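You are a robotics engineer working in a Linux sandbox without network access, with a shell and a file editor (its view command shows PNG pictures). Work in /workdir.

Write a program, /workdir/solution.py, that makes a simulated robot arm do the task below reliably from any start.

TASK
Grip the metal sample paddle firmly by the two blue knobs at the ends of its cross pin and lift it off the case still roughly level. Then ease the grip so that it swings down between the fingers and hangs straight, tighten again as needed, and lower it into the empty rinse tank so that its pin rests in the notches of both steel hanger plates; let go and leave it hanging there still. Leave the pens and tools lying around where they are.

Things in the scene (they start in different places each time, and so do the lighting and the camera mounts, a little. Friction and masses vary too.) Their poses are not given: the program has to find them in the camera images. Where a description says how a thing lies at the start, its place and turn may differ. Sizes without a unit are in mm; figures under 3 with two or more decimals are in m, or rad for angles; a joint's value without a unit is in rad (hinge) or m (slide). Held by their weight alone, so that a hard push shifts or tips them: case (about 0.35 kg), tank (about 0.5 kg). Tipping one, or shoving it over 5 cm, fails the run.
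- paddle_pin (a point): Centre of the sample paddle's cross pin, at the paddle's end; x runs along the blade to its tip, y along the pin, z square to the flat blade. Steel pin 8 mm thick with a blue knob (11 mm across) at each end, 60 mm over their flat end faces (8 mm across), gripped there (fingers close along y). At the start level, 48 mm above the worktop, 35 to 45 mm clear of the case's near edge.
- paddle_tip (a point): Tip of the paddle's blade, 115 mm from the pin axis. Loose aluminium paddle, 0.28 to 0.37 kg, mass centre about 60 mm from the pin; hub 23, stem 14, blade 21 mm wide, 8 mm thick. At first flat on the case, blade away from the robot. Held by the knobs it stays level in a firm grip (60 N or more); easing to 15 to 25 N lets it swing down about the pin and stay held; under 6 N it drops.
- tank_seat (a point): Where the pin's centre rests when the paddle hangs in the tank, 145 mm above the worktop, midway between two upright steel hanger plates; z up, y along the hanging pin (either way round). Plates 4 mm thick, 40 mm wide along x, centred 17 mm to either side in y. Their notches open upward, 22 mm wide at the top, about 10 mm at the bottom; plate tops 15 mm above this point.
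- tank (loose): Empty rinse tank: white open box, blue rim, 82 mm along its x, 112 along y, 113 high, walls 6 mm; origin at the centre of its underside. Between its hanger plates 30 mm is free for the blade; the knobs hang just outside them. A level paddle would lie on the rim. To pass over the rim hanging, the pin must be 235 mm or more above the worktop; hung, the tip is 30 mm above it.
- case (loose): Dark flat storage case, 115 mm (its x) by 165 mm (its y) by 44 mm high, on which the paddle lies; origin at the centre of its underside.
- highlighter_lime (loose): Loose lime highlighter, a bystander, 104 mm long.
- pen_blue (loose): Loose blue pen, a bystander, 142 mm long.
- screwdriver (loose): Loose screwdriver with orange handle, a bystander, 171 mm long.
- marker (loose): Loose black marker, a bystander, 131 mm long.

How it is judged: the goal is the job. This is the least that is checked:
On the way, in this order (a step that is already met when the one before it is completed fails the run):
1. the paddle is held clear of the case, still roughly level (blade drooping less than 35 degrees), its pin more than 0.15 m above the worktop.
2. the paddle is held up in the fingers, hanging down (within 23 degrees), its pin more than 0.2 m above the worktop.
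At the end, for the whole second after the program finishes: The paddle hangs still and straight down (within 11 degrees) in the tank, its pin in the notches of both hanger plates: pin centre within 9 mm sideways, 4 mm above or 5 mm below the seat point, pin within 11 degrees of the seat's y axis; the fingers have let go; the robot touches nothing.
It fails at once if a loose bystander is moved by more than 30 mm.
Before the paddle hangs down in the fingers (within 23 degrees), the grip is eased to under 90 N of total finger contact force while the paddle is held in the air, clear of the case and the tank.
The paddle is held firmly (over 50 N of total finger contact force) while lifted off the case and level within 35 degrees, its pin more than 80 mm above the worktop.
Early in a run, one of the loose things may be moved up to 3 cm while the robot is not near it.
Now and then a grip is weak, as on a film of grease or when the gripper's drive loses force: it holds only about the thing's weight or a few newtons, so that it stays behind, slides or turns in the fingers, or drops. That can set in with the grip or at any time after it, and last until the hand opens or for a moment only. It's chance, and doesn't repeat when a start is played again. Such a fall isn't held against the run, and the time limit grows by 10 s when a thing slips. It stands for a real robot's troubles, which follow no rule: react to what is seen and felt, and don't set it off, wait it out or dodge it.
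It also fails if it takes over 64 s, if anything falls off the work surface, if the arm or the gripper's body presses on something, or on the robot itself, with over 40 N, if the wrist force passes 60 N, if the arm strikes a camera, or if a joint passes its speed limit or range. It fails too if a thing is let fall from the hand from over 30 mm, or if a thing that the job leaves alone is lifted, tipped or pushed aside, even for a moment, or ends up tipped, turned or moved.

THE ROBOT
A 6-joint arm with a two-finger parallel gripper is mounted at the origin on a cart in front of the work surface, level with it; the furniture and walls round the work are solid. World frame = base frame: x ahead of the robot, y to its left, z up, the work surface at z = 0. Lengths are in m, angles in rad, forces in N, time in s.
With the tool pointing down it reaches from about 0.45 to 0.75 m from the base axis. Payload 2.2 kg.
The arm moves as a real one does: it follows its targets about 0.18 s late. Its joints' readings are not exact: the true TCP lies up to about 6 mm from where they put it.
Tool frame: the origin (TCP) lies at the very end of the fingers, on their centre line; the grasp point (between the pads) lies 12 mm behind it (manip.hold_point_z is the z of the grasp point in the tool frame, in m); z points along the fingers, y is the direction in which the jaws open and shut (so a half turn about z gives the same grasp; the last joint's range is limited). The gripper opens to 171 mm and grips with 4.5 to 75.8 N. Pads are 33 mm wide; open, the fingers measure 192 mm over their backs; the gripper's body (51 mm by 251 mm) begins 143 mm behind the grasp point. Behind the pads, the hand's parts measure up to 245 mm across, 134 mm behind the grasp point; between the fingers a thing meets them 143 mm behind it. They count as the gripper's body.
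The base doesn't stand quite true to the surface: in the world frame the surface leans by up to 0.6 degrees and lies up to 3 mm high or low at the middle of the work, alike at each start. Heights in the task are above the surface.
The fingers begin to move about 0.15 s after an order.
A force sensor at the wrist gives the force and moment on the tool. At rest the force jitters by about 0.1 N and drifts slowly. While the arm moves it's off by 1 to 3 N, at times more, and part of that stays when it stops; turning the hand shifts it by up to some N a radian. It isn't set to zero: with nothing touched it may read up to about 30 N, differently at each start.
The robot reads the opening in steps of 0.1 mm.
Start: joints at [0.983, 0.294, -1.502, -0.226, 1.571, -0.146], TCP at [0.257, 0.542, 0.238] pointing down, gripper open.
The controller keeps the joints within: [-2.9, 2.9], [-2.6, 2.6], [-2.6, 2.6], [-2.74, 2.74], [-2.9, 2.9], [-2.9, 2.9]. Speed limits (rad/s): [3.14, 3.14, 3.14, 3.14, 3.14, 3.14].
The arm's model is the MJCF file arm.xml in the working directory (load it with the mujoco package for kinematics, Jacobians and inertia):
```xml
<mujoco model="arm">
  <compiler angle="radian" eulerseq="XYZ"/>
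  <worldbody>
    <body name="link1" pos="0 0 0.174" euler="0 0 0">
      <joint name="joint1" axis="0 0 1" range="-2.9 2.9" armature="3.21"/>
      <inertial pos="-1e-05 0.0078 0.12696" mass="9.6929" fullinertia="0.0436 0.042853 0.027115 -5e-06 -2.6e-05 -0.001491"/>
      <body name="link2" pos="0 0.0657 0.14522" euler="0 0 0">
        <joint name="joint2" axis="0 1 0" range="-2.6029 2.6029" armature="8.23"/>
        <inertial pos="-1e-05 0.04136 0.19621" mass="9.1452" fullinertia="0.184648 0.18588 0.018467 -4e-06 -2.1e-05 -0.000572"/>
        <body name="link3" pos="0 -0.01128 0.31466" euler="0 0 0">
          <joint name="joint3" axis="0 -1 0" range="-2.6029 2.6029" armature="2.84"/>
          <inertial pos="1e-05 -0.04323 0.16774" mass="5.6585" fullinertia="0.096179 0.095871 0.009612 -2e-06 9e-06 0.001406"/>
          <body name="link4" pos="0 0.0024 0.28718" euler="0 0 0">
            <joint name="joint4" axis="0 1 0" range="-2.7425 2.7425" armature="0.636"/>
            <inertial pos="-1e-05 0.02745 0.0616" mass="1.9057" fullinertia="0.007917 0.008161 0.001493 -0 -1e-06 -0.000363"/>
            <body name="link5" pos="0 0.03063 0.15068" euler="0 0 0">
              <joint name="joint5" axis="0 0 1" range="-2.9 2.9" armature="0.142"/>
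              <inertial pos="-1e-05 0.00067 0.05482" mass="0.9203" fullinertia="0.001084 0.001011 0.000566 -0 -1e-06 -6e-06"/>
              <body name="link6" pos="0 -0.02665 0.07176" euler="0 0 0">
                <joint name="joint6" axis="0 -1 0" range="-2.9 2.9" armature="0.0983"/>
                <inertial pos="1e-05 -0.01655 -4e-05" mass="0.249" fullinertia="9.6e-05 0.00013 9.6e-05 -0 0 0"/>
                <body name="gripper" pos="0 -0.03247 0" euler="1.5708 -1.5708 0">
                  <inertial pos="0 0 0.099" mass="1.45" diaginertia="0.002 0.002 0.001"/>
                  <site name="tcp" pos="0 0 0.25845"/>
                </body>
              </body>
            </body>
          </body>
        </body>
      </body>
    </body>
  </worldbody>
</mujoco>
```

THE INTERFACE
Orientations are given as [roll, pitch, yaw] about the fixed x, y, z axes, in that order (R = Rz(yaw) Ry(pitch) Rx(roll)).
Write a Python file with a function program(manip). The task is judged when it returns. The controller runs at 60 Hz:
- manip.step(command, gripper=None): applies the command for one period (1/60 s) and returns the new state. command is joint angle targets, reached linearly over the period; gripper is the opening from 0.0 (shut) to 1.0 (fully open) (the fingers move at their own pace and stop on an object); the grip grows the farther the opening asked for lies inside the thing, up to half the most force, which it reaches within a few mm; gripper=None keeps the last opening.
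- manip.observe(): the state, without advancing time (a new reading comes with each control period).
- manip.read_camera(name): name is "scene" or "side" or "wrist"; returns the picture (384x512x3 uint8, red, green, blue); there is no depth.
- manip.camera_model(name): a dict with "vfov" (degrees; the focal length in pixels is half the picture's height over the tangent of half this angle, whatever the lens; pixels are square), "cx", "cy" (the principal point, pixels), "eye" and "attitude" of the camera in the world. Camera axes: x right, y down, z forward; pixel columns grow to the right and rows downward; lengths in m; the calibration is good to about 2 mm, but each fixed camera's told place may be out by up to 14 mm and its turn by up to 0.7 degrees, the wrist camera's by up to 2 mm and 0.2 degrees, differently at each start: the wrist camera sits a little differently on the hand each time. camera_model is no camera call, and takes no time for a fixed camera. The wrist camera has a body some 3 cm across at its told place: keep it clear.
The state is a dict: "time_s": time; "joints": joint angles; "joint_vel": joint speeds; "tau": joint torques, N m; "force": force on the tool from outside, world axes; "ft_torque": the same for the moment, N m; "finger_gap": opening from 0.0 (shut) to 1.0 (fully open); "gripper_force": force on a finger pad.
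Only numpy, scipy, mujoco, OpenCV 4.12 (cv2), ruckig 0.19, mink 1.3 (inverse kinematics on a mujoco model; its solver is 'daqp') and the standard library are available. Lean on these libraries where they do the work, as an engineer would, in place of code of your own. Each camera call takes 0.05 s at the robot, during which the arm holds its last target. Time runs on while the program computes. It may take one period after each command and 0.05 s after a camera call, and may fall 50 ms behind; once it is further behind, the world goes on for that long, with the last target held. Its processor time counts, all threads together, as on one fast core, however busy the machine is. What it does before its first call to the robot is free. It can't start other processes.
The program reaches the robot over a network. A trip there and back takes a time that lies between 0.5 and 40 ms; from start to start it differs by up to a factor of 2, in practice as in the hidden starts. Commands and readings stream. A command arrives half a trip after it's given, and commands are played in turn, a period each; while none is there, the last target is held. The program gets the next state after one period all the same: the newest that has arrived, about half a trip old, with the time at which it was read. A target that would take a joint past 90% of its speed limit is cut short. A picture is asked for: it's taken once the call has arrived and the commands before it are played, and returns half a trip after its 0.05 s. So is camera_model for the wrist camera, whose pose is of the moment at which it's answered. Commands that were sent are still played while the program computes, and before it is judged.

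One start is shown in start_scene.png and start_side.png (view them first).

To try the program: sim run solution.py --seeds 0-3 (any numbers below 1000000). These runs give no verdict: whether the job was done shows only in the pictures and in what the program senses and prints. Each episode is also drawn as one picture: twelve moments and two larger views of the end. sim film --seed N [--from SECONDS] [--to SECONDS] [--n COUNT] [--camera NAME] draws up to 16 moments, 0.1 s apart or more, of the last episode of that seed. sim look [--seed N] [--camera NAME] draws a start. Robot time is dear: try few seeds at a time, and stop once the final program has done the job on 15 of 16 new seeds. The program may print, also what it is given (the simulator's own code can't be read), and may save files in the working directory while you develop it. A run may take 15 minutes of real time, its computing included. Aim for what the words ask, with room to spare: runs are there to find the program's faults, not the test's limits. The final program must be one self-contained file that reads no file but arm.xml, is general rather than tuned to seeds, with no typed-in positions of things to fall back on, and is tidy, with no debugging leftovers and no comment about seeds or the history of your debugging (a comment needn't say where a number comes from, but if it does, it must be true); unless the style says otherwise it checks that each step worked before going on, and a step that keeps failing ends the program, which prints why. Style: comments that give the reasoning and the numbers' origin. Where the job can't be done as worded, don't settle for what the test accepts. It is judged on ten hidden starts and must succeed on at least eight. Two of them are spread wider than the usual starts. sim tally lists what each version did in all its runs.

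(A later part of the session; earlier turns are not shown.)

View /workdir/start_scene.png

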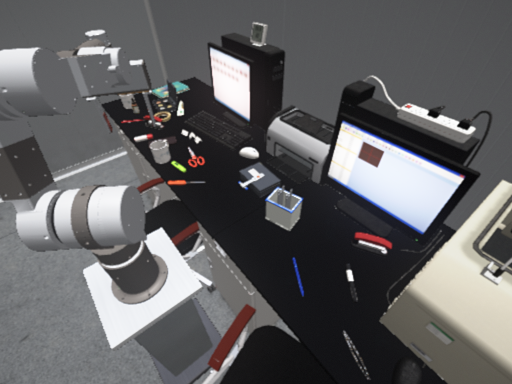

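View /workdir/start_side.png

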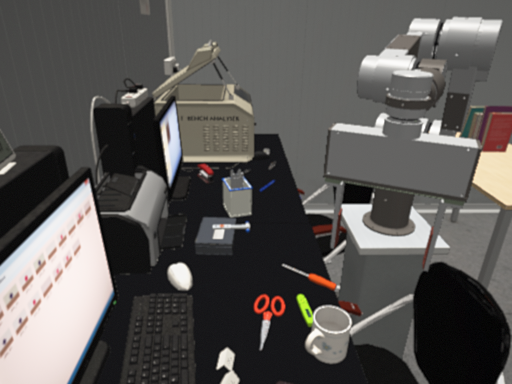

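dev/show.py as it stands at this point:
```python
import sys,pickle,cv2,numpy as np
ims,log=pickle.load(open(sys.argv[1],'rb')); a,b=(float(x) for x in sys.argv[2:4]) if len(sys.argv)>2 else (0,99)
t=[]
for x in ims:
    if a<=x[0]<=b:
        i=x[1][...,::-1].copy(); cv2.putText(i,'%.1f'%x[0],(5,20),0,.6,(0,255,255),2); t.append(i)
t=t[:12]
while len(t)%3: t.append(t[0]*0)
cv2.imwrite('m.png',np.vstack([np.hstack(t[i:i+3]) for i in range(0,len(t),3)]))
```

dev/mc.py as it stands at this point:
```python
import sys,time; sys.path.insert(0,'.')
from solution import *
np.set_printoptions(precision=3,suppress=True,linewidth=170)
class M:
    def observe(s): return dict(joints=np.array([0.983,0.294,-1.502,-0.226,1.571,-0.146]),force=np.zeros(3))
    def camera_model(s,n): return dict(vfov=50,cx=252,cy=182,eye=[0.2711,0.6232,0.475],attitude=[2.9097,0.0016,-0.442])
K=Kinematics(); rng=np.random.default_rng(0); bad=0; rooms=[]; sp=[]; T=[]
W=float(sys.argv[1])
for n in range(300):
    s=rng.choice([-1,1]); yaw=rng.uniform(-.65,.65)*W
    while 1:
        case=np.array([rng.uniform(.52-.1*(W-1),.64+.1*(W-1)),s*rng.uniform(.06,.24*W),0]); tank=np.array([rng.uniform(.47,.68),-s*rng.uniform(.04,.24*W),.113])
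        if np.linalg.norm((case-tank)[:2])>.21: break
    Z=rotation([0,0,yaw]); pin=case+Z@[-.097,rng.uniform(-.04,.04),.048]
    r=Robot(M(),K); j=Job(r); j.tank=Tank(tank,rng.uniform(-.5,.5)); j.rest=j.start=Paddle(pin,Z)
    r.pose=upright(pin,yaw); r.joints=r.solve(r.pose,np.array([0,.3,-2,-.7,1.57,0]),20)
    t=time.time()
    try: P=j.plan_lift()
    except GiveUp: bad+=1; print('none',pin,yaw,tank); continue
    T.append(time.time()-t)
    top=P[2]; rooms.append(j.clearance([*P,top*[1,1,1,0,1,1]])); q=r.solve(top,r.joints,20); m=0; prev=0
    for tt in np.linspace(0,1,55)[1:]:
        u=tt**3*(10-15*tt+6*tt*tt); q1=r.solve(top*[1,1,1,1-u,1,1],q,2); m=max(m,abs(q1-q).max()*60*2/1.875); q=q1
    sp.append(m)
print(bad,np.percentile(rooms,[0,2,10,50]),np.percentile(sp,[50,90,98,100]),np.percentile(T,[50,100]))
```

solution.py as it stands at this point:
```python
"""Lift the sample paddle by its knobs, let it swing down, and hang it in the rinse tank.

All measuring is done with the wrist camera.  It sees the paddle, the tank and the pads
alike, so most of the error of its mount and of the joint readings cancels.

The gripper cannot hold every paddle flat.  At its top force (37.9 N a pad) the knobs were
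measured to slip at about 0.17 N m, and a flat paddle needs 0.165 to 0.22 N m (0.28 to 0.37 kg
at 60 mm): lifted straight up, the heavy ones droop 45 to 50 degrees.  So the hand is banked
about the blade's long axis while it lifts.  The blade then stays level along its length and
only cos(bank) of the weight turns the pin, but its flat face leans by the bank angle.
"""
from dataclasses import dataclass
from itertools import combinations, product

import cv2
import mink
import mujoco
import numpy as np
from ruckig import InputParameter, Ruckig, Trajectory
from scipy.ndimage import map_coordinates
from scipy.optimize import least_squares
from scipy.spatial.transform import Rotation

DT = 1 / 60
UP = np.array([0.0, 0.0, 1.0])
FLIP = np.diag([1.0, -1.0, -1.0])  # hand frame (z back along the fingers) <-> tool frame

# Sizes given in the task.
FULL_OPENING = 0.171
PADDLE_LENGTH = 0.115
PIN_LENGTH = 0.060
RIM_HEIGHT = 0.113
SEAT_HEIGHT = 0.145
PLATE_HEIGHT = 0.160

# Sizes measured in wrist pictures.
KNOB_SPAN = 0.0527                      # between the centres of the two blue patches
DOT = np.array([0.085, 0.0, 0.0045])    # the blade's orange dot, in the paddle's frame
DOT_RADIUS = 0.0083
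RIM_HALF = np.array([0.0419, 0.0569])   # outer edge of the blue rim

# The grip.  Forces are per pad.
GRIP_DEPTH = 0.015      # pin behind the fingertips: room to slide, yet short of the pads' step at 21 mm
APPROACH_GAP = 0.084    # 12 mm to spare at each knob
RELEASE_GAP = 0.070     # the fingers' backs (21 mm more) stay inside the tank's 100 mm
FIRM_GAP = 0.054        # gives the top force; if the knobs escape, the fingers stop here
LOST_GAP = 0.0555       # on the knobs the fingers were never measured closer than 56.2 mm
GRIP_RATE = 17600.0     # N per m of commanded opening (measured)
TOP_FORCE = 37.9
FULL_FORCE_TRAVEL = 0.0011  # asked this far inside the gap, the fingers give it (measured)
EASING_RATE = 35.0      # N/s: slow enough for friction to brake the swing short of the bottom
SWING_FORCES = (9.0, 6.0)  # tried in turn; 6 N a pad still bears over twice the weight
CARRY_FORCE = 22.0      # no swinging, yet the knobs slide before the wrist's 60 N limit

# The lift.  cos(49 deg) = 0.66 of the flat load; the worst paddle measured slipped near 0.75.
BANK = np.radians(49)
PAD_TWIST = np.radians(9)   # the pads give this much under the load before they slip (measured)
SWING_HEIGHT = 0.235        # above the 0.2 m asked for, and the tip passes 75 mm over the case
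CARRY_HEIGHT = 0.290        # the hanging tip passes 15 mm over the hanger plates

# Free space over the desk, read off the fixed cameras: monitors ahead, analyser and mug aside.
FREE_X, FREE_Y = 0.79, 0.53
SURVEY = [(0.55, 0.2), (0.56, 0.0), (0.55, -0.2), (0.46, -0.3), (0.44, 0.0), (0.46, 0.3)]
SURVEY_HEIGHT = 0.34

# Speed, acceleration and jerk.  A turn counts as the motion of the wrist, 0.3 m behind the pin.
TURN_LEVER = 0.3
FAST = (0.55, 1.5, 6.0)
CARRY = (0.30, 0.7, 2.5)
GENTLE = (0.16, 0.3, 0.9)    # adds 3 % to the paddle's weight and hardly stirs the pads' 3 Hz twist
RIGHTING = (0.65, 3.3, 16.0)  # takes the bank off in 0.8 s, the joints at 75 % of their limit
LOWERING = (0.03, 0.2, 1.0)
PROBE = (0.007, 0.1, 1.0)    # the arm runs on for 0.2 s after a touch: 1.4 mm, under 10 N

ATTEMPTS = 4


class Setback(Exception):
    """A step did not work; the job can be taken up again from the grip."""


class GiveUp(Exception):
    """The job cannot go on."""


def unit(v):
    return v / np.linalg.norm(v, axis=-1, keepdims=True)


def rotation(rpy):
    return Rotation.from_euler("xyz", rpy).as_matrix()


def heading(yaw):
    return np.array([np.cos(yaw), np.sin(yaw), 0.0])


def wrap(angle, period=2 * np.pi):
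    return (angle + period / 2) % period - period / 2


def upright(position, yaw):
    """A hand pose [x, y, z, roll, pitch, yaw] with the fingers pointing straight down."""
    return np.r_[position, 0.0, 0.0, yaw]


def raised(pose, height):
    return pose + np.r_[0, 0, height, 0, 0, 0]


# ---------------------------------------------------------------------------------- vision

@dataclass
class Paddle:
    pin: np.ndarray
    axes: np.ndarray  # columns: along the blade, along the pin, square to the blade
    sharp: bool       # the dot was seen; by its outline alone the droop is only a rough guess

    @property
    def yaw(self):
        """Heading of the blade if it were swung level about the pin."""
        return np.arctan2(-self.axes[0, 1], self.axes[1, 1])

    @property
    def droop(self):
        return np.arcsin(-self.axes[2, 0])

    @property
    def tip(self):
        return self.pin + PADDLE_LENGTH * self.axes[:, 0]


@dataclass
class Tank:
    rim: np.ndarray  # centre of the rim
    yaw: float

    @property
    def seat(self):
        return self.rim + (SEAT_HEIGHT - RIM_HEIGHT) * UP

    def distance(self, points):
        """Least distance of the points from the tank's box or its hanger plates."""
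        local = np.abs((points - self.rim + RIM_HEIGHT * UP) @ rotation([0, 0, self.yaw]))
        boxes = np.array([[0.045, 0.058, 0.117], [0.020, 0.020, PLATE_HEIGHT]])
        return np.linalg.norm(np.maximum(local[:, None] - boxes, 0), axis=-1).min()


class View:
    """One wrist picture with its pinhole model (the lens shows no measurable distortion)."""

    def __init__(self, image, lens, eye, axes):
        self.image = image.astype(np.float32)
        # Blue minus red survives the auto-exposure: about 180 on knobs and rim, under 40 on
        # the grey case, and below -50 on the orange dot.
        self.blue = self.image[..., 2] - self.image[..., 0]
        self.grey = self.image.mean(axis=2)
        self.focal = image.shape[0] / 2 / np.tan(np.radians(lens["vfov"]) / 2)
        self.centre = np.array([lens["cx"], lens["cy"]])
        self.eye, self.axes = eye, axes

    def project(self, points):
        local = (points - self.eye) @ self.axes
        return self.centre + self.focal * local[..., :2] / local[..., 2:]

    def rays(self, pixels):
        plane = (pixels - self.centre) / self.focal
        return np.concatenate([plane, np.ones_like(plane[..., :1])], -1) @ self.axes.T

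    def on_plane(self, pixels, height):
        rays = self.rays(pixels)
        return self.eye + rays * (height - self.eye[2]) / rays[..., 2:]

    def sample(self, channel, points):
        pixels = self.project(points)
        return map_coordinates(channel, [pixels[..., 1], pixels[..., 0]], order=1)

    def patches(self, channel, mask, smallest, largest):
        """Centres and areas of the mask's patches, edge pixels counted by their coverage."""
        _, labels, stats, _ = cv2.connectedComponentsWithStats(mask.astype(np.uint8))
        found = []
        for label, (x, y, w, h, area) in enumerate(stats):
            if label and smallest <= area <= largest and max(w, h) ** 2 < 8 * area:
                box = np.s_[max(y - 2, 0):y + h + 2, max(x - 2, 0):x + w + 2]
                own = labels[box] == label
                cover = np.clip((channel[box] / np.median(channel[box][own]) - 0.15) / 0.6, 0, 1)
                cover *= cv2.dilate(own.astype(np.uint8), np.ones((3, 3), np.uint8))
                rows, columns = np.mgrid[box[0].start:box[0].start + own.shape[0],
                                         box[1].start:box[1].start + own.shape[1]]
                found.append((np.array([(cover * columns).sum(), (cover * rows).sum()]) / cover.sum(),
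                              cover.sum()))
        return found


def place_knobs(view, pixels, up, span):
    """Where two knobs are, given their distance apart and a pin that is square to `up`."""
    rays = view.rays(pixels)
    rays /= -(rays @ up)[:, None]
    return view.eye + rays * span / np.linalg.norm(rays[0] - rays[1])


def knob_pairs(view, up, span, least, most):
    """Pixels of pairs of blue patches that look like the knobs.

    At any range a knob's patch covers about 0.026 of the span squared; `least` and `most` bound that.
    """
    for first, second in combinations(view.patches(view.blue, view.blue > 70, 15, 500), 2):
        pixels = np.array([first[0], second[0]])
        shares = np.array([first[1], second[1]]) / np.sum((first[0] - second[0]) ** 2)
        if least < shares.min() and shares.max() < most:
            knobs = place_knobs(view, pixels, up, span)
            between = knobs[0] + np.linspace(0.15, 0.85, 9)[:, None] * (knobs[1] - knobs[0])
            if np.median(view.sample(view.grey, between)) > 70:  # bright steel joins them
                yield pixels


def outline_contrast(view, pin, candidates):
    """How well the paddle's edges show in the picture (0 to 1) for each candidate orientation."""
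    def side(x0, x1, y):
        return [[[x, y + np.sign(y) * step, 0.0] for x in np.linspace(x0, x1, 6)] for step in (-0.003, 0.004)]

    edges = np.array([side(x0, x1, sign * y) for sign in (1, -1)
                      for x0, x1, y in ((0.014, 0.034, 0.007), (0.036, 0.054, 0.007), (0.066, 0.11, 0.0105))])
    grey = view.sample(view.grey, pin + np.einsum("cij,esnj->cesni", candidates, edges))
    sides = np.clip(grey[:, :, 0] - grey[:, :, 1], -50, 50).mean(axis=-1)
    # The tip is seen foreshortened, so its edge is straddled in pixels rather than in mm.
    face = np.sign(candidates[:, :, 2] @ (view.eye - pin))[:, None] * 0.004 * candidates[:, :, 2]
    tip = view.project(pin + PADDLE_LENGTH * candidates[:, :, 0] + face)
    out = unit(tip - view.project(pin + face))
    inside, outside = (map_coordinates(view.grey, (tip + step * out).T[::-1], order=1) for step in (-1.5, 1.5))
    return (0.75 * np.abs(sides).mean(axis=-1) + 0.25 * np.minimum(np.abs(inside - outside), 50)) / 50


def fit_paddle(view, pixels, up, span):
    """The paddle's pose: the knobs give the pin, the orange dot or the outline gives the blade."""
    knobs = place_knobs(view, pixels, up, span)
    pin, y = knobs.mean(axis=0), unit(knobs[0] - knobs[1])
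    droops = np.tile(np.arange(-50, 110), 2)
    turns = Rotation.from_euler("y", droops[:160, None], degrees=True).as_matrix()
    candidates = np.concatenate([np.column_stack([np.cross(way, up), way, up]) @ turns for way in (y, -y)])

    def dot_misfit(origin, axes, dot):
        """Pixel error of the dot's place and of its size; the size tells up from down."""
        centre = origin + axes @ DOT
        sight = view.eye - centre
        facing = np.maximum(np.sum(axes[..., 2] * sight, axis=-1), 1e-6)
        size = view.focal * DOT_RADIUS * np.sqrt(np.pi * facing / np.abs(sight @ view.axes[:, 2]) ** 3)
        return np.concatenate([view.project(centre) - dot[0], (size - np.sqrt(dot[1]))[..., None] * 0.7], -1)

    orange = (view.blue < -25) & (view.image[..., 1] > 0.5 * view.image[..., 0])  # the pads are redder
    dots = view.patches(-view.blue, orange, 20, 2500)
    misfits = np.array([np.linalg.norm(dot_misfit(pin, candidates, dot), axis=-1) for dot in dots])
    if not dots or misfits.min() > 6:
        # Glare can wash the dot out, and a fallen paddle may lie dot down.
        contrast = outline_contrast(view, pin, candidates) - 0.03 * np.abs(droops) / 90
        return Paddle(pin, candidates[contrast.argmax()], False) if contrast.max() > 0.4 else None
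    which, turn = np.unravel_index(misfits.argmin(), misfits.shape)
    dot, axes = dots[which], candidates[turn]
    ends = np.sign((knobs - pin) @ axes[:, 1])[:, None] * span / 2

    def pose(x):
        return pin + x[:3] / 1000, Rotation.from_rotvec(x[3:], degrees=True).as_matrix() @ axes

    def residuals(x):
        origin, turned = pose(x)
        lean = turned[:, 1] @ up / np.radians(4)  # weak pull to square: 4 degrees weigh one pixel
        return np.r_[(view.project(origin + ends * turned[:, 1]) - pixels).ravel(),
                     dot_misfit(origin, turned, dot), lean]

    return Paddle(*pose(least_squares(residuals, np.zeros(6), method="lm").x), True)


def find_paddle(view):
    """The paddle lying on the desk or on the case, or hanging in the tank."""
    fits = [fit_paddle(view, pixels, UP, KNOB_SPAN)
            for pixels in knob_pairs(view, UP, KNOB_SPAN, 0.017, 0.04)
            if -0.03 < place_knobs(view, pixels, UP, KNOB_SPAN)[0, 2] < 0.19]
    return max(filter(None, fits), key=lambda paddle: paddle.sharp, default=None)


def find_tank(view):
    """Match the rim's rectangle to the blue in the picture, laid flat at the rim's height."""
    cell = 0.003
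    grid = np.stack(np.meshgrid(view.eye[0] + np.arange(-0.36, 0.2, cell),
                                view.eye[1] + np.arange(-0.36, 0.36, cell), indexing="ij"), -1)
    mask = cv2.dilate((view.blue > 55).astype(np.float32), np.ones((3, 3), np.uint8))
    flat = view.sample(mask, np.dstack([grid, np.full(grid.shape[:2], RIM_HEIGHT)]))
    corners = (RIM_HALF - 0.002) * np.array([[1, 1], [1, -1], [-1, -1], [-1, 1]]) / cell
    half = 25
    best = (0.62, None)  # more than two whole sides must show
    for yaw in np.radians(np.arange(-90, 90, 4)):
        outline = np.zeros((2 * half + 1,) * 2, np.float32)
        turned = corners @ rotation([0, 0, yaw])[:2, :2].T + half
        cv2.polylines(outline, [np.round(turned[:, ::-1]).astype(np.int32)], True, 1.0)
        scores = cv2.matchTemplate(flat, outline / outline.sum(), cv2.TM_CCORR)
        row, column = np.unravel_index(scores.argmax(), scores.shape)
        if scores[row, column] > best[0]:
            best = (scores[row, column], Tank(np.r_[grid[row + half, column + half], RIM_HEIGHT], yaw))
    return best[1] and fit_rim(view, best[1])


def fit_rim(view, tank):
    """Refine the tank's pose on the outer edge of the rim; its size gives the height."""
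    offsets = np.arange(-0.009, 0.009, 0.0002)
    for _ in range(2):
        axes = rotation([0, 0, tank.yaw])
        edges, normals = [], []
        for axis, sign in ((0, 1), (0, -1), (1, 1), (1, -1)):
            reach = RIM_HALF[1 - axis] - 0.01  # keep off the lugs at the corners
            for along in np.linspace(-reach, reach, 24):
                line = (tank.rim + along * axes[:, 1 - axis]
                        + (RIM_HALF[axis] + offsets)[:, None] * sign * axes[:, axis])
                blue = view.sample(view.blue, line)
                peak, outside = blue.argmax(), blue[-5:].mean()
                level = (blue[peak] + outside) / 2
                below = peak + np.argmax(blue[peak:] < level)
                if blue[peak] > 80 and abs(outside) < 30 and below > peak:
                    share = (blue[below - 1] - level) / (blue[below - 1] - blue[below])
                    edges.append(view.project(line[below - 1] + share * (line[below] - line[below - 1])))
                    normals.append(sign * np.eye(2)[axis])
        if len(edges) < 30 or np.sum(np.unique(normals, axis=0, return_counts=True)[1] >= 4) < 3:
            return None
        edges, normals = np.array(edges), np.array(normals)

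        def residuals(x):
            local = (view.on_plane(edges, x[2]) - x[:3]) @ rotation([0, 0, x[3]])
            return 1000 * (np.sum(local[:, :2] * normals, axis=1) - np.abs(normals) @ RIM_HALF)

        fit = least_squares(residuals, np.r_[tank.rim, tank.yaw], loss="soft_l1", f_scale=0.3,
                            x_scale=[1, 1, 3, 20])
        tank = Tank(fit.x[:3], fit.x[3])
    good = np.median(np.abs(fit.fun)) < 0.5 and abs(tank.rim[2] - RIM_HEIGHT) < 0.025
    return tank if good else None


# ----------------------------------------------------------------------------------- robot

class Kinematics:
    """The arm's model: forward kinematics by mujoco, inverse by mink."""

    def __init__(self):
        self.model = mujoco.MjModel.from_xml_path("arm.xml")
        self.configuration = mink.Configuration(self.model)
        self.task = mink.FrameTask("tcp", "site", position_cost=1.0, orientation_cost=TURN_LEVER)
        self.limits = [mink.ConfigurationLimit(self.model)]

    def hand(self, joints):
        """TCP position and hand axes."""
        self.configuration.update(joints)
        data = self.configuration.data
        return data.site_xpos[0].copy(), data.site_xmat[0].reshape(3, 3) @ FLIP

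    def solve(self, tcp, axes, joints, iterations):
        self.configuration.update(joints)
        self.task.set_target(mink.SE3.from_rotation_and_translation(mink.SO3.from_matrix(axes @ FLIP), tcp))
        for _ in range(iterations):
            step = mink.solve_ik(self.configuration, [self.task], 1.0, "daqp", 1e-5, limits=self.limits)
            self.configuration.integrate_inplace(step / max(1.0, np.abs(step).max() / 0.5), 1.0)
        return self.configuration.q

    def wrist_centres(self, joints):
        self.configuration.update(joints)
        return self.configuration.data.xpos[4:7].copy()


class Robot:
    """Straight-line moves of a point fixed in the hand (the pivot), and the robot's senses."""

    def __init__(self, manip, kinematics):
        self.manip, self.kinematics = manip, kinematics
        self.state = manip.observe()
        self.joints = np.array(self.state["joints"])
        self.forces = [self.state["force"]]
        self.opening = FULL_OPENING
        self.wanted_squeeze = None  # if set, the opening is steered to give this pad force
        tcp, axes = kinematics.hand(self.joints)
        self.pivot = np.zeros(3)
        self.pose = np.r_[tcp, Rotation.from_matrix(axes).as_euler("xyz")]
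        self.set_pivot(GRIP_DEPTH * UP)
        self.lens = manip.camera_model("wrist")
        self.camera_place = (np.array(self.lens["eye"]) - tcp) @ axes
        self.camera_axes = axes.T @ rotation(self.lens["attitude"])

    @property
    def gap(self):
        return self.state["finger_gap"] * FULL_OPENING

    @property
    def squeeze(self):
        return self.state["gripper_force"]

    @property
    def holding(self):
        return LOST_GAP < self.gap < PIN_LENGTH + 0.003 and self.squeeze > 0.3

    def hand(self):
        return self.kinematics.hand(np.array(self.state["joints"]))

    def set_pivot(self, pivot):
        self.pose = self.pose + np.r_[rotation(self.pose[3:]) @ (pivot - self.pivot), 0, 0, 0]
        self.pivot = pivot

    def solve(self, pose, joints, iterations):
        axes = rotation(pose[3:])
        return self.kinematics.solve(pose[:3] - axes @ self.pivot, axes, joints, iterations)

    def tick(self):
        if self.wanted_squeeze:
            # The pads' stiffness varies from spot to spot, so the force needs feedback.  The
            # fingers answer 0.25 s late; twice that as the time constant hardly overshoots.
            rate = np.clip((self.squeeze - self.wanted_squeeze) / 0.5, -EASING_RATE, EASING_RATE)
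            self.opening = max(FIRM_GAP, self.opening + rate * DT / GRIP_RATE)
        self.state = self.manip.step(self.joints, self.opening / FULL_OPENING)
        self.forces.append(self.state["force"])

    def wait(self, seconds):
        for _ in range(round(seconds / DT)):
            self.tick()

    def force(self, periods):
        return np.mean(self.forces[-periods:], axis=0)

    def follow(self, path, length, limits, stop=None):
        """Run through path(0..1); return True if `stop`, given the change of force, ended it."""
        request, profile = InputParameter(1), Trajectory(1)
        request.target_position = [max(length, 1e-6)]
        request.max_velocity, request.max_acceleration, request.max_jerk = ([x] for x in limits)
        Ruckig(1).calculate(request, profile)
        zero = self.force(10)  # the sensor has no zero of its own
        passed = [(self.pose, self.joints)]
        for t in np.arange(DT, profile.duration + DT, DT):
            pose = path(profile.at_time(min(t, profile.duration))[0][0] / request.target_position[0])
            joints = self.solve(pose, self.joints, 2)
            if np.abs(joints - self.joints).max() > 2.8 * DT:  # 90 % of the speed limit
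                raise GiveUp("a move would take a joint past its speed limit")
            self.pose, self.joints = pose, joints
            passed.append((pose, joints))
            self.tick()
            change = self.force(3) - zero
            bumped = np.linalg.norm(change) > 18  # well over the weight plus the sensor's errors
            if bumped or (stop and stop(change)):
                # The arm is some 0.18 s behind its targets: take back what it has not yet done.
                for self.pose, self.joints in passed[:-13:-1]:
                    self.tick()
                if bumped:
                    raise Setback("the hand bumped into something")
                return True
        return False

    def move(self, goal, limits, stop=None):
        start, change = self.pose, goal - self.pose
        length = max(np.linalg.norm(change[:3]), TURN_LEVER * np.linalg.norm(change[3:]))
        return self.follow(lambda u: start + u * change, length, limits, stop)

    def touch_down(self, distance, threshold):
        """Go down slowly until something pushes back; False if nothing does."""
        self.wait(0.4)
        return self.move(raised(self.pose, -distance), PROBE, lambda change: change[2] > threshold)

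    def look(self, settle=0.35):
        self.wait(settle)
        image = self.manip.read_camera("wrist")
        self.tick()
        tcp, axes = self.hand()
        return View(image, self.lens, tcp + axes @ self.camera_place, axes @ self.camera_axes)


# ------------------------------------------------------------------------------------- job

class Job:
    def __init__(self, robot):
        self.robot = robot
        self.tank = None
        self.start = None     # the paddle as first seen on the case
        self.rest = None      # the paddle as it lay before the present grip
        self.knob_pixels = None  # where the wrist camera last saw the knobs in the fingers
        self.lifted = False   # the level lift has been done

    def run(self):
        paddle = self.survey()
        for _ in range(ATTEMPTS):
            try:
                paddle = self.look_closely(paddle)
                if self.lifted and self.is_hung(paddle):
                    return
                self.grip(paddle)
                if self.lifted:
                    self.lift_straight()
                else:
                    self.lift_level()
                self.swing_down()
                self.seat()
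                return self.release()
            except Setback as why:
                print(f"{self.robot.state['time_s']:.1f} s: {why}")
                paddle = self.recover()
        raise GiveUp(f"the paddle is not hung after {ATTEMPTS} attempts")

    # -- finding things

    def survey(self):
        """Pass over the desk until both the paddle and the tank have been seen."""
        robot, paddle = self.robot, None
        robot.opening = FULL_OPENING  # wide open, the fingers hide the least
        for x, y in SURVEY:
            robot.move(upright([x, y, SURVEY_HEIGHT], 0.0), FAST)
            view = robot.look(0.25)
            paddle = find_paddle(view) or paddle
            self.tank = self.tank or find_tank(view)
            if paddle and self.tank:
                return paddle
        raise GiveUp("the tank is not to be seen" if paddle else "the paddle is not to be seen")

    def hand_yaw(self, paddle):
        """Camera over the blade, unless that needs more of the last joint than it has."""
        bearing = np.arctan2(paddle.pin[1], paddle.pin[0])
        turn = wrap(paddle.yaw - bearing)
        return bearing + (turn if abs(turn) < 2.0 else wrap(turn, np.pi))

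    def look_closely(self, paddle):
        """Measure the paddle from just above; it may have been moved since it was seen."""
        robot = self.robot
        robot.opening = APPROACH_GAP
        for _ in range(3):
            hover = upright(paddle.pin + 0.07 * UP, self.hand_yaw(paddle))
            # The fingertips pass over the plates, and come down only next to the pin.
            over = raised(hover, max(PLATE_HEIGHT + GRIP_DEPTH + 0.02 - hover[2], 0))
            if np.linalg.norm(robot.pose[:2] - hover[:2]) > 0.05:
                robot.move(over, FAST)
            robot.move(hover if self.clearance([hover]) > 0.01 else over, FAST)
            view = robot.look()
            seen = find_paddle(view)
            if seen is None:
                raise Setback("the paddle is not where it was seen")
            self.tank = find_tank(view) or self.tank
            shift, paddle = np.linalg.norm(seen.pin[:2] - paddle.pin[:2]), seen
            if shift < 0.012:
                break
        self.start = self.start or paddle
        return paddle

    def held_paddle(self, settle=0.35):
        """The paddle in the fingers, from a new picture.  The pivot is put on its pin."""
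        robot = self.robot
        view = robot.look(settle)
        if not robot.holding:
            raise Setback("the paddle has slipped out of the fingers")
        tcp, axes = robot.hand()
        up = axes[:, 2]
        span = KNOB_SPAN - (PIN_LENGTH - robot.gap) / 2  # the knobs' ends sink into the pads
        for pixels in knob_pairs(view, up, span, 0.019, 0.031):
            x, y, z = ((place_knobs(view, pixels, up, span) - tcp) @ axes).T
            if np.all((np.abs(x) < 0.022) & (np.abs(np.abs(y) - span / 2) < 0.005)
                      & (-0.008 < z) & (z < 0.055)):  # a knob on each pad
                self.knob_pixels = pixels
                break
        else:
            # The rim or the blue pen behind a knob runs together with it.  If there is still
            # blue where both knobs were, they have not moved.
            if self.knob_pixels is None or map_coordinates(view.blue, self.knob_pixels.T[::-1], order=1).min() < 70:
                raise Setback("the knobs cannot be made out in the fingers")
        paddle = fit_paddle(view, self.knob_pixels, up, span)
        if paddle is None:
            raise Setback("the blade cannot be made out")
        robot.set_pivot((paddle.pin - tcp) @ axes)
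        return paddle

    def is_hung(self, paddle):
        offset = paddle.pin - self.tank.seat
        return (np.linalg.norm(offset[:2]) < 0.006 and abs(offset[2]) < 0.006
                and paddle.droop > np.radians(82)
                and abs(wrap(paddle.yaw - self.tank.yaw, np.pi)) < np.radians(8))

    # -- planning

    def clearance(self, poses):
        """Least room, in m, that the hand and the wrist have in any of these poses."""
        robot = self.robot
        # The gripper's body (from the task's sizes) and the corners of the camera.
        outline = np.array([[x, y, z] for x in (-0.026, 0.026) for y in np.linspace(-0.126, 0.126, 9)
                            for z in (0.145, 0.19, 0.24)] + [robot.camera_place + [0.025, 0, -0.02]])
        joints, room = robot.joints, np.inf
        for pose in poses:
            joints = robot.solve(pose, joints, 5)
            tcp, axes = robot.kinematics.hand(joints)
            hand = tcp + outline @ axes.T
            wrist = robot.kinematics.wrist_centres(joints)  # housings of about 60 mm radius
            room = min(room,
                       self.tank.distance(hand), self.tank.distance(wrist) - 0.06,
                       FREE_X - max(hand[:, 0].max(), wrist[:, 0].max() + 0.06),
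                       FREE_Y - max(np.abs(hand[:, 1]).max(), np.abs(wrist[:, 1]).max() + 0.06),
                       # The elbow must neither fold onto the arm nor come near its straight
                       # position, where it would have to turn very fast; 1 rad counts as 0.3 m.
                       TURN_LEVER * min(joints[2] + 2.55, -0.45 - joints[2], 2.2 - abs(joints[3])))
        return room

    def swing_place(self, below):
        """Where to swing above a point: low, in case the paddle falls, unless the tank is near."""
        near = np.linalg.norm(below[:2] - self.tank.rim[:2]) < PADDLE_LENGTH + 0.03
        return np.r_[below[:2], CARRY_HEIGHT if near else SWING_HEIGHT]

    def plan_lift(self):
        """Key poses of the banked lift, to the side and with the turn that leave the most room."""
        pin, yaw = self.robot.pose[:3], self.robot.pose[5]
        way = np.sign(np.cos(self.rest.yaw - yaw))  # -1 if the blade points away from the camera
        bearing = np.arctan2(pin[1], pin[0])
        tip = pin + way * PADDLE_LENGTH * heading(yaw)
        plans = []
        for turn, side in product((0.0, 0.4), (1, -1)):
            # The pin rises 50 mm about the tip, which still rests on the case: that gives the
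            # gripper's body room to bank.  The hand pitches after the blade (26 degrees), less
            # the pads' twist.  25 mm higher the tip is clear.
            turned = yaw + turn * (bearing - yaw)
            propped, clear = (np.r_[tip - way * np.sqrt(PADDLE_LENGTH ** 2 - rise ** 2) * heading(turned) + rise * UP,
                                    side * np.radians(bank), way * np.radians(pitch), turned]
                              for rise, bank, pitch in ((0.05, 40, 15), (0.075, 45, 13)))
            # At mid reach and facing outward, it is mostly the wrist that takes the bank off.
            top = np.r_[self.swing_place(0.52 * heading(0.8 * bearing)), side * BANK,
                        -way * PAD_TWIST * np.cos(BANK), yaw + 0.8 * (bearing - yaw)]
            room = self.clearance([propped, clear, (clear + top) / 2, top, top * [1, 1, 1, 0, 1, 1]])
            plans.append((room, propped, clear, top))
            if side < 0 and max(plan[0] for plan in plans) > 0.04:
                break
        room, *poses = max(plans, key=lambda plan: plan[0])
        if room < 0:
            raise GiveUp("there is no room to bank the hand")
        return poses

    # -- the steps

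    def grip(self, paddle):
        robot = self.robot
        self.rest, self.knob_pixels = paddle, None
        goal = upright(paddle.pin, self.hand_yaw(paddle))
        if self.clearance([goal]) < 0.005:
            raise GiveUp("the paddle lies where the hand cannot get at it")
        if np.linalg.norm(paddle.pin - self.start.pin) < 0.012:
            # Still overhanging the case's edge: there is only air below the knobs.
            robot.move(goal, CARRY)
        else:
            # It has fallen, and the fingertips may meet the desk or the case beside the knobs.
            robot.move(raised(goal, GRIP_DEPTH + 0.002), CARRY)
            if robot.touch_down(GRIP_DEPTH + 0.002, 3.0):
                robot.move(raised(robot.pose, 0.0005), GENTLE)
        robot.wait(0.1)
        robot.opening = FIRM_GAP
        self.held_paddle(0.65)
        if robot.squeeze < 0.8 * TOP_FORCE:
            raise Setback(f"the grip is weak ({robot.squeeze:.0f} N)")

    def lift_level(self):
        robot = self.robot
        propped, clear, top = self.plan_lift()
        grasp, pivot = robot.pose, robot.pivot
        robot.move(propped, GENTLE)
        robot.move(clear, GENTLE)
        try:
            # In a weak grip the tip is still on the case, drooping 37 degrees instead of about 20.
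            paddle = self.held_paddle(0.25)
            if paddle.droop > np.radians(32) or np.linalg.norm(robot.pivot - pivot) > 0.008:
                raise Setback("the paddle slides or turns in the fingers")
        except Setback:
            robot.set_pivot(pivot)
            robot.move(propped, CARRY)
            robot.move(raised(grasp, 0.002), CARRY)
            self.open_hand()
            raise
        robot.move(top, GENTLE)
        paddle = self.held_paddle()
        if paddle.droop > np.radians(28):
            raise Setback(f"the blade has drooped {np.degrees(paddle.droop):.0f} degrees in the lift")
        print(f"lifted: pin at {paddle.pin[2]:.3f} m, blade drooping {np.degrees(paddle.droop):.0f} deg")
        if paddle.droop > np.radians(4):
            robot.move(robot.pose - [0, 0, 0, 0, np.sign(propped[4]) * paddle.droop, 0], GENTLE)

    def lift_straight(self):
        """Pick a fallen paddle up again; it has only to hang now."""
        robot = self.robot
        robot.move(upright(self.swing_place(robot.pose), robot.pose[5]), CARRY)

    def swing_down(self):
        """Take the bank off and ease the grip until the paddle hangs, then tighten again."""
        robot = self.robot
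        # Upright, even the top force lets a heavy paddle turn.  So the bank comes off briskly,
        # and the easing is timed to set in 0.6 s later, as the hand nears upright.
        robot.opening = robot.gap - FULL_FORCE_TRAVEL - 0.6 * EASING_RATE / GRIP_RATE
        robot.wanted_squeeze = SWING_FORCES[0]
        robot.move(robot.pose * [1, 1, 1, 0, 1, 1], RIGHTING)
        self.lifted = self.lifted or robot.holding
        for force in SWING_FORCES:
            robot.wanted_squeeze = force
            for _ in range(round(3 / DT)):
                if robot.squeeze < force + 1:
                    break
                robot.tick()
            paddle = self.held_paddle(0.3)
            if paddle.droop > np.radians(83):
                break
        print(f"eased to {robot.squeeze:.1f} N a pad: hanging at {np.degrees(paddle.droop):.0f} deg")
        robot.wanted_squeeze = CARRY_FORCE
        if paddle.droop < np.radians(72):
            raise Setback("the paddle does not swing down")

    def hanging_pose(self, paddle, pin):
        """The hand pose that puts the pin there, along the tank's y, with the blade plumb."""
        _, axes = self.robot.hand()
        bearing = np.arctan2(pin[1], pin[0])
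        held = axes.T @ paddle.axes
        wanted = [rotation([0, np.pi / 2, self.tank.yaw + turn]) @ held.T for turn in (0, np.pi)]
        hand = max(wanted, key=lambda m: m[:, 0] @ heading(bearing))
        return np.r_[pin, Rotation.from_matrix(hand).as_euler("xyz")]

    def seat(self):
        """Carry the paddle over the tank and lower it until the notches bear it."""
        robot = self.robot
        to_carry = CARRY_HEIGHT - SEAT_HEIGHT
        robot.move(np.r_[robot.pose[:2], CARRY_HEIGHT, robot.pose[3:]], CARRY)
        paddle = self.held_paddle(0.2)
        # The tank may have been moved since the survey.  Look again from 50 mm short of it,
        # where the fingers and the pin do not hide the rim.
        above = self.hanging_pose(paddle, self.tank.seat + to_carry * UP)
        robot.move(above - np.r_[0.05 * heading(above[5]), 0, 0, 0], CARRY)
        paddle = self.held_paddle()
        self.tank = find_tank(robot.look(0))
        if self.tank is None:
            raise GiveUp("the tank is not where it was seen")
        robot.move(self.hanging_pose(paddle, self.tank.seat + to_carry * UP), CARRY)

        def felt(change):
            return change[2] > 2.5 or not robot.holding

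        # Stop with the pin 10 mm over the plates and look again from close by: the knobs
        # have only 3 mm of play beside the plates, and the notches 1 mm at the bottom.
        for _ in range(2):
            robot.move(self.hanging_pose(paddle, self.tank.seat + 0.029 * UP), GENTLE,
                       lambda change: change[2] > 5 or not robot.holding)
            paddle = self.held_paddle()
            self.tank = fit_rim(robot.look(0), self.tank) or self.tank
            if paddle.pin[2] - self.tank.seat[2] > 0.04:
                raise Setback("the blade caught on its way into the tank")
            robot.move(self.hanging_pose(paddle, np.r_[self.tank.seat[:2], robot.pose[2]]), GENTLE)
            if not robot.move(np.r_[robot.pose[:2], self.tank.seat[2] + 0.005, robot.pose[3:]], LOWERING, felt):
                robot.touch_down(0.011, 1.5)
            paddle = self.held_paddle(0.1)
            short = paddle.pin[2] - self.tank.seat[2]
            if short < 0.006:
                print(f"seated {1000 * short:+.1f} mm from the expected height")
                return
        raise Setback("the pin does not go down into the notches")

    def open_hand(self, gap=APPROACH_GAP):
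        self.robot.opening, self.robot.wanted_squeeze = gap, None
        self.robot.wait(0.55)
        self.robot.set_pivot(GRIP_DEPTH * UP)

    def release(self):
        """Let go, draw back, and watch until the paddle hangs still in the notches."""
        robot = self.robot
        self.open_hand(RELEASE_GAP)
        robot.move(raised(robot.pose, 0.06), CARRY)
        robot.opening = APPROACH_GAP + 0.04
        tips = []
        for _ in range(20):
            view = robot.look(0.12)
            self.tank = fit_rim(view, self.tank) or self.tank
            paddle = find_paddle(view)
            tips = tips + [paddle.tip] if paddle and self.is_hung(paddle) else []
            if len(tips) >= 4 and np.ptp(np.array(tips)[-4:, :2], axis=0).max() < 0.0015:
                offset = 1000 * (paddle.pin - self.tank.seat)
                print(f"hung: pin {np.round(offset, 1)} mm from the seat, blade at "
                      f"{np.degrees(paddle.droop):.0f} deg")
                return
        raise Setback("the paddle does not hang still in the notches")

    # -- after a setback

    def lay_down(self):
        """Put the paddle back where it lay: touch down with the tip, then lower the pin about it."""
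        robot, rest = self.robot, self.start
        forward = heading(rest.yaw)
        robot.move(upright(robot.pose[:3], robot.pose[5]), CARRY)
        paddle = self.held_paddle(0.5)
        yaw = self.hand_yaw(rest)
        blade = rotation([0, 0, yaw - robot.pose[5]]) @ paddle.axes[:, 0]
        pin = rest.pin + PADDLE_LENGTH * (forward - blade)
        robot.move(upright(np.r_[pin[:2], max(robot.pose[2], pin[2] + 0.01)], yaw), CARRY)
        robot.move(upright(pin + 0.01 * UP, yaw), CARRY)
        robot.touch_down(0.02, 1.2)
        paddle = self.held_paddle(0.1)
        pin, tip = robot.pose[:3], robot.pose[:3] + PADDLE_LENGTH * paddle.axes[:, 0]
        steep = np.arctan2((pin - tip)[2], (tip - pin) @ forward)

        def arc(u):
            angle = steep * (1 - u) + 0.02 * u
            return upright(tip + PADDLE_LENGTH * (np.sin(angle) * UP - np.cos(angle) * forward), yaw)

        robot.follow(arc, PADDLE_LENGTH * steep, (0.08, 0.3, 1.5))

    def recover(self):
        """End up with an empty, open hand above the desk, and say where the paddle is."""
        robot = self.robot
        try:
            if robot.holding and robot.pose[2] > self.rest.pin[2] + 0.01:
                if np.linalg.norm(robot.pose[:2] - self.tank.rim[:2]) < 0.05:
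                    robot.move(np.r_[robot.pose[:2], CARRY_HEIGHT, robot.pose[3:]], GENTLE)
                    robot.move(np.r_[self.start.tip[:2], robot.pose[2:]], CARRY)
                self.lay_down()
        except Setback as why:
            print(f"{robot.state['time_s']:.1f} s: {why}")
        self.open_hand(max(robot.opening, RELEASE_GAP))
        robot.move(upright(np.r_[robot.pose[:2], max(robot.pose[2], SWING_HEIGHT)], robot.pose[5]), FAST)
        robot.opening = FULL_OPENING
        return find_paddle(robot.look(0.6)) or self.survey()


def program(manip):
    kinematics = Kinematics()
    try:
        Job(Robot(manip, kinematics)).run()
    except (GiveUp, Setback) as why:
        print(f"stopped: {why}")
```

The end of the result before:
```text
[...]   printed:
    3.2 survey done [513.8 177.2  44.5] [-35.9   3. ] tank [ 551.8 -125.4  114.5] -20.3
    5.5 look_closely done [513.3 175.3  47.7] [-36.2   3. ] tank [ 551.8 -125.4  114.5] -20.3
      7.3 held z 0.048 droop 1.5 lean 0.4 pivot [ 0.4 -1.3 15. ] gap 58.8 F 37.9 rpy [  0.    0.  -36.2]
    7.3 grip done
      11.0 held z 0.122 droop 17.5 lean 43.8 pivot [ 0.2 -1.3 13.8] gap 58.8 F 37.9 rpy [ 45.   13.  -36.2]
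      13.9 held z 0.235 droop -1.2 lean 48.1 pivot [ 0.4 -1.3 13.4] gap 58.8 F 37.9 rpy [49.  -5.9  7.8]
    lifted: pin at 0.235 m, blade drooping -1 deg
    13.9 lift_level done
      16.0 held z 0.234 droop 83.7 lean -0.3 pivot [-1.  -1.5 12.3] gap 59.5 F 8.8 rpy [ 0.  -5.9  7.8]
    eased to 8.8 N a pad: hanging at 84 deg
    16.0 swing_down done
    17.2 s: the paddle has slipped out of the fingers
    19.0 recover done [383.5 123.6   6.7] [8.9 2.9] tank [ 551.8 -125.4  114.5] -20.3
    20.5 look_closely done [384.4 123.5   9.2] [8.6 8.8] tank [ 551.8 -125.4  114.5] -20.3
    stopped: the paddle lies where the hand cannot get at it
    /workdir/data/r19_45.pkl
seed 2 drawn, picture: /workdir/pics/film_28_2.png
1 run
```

```bash
cd /workdir; python dev/show.py data/r19_45.pkl 17 30; cp m.png m2.png; sim film --seed 2 --from 16.4 --to 17.9 --n 16 --camera scene
```

View /workdir/m2.png

```text
picture: /workdir/pics/part_3_2.png
```

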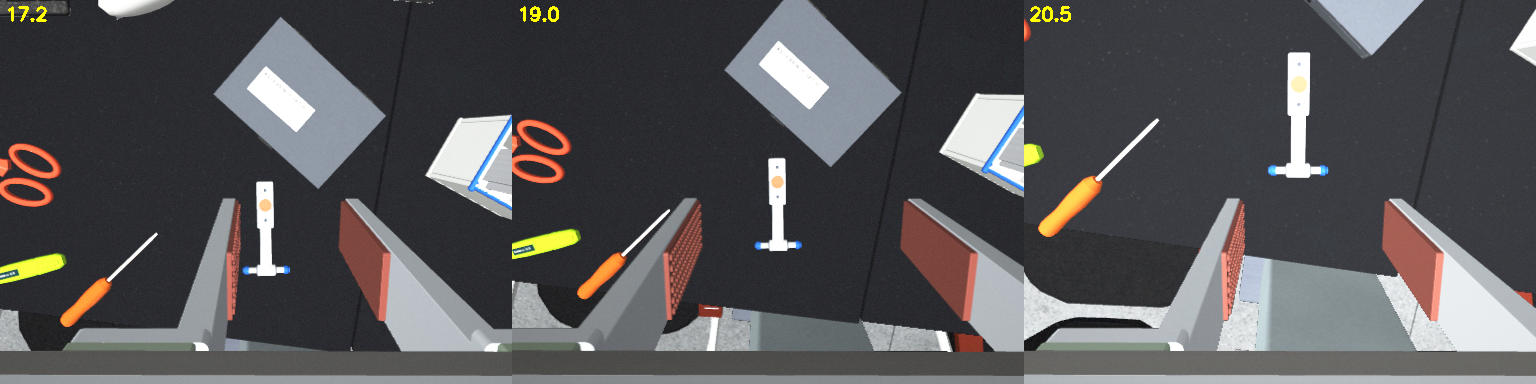

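```bash
cd /workdir; python - <<'E'
s=open('solution.py').read()
def rep(a,b):
    global s
    assert s.count(a)>=1,a
    s=s.replace(a,b)
def between(a,b,new):
    global s
    i=s.index(a); j=s.index(b,i); s=s[:i]+new+s[j:]
rep("min(joints[2] + 2.55,","min(joints[2] + 2.59,")
rep("0.52 * heading","0.56 * heading")
rep("def fit_paddle(view, pixels, up, span):","def fit_paddle(view, pixels, up, span, least_contrast):")
rep("if contrast.max() > 0.4 else None","if contrast.max() > least_contrast else None")
rep("fit_paddle(view, pixels, UP, KNOB_SPAN)","fit_paddle(view, pixels, UP, KNOB_SPAN, 0.4)")
between("        paddle = fit_paddle(view, self.knob_pixels","        robot.set_pivot((paddle","        paddle = fit_paddle(view, self.knob_pixels, up, span, -np.inf)\n")
rep("                and paddle.droop > np.radians(82)\n","                and (paddle.droop > np.radians(82) or not paddle.sharp)\n")
rep("        held = axes.T @ paddle.axes\n","        held = axes.T @ (paddle.axes if paddle.sharp else rotation([0, np.pi / 2, paddle.yaw]))\n")
rep("tips + [paddle.tip] if","tips + [paddle.tip if paddle.sharp else paddle.pin] if")
rep('''    @property
    def tip(self):''','''    def droops_over(self, degrees):
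        return self.sharp and self.droop > np.radians(degrees)

    @property
    def tip(self):''')
rep("if paddle.droop > np.radians(32) or","if paddle.droops_over(32) or")
rep("if paddle.droop > np.radians(28):","if paddle.droops_over(28):")
rep("if paddle.droop > np.radians(4):","if paddle.droops_over(4):")
rep("if paddle.droop > np.radians(83):","if paddle.droops_over(83):")
rep("if paddle.droop < np.radians(72):","if paddle.sharp and not paddle.droops_over(72):")
between("        goal = upright(paddle.pin, self.hand_yaw(paddle))","        robot.wait(0.1)",'''        # Close to the base or the tank the hand has to lean.  The pads' low corner then meets
        # the desk first, so the knobs are taken nearer to that corner.
        for lean in np.radians([0, 10, -10, 20, -20, 30, -30]):
            offset = 0.008 * np.sign(lean) * heading(self.hand_yaw(paddle))
            goal = np.r_[paddle.pin - offset, 0, lean, self.hand_yaw(paddle)]
            if self.clearance([goal]) > 0.005:
                break
        else:
            raise GiveUp("the paddle lies where the hand cannot get at it")
        if np.linalg.norm(paddle.pin - self.start.pin) < 0.012:
            # Still overhanging the case's edge: there is only air below the knobs.
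            robot.move(goal, CARRY)
        else:
            # It has fallen, and the fingertips may meet the desk or the case beside the knobs.
            robot.move(raised(goal, GRIP_DEPTH + 0.002), CARRY)
            if robot.touch_down(GRIP_DEPTH + 0.002, 3.0):
                robot.move(raised(robot.pose, 0.0005), GENTLE)
''')
open('solution.py','w').write(s)
s=open('dev/wrap.py').read()
s=s.replace("                r=f(j,*a)\n","                if CFG.get('scene') and name=='seat': pickle.dump(manip.read_camera('scene'),open('/workdir/dev/scene.pkl','wb'))\n                r=f(j,*a)\n")
open('dev/wrap.py','w').write(s)
s=open('dev/mc.py').read().replace("Paddle(pin,Z)","Paddle(pin,Z,True)").replace("m=max(m,abs(q1-q).max()*60*2/1.875)","m=max(m,abs(q1-q).max()*60*2/1.875*.9/.8)")
open('dev/mc.py','w').write(s)
E
python dev/mc.py 1.25
echo "dict(phase='lift_level',delay=4.6,dur=0.6,gap=0.0594,scene=1)" > dev/cfg.txt; sim run dev/wrap.py --seeds 3
echo "dict(phase='seat',delay=1.9,dur=0.6,gap=0.063)" > dev/cfg.txt; sim run dev/wrap.py --seeds 2
```

```text
0 [0.024 0.042 0.059 0.103] [2.184 2.289 2.396 2.463] [0.005 0.012]
seed 3: ran (25.4 s)
  peaks (forces smoothed over 0.04 s; joint_speed as a share of its limit): {'wrist_N': 3.88, 'joint_speed': 0.41}
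  printed:
    3.2 survey done [ 475.  -124.4   46.5] [-2.6  2.3] tank [498.6 235.7 114.6] -15.4
    5.5 look_closely done [ 476.6 -123.6   49.4] [-2.5  3.1] tank [498.6 235.7 114.6] -15.4
      7.3 held z 0.050 droop 1.2 lean 0.4 pivot [ 0.1 -0.9 15.2] gap 58.8 F 37.9 rpy [ 0.   0.  -2.5]
    7.3 grip done
      10.9 held z 0.124 droop 17.5 lean 43.9 pivot [-0.1 -0.9 14.2] gap 58.8 F 37.9 rpy [45.  13.  -2.5]
    13.0 s: the paddle has slipped out of the fingers
    stopped: the paddle is not to be seen
    /workdir/data/r20_411.pkl
seed 3 drawn, picture: /workdir/pics/film_29_3.png
1 run
seed 2: stopped at 30.07 s: the force at the wrist passed 60 N (30.07 s)
  peaks (forces smoothed over 0.04 s; joint_speed as a share of its limit): {'wrist_N': 62.53, 'joint_speed': 0.63}
  printed:
    3.2 survey done [513.8 177.2  44.5] [-35.9   3. ] tank [ 551.8 -125.4  114.5] -20.3
    5.5 look_closely done [513.3 175.3  47.7] [-36.2   3. ] tank [ 551.8 -125.4  114.5] -20.3
      7.3 held z 0.048 droop 1.5 lean 0.4 pivot [ 0.4 -1.3 15. ] gap 58.8 F 37.9 rpy [  0.    0.  -36.2]
    7.3 grip done
      11.0 held z 0.122 droop 17.5 lean 43.8 pivot [ 0.2 -1.3 13.8] gap 58.8 F 37.9 rpy [ 45.   13.  -36.2]
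      13.9 held z 0.235 droop -1.4 lean 48.4 pivot [ 0.3 -1.4 13.5] gap 58.8 F 37.9 rpy [49.  -5.9  7.8]
    lifted: pin at 0.235 m, blade drooping -1 deg
    13.9 lift_level done
      16.0 held z 0.234 droop 83.9 lean -0.3 pivot [-1.  -1.5 12.2] gap 59.5 F 8.8 rpy [ 0.  -5.9  7.8]
    eased to 8.8 N a pad: hanging at 84 deg
    16.0 swing_down done
      17.2 held z 0.289 droop 83.7 lean -0.3 pivot [-0.9 -1.4 12.6] gap 59.2 F 22.1 rpy [ 0.  -5.9  7.8]
    19.3 s: the paddle has slipped out of the fingers
    20.8 recover done [ 434.3 -137.6    6.2] [58.3  3.8] tank [ 551.8 -125.4  114.5] -20.3
    23.5 look_closely done [ 437.4 -137.6    7.7] [58.2  3.1] tank [ 551.8 -125.4  114.5] -20.3
    27.0 s: the hand bumped into something
    29.3 recover done [ 437.9 -137.5    6.8] [58.2  3.7] tank [ 551.8 -125.4  114.5] -20.3
    /workdir/data/r21_45.pkl
seed 2 drawn, picture: /workdir/pics/film_30_2.png
1 run
```

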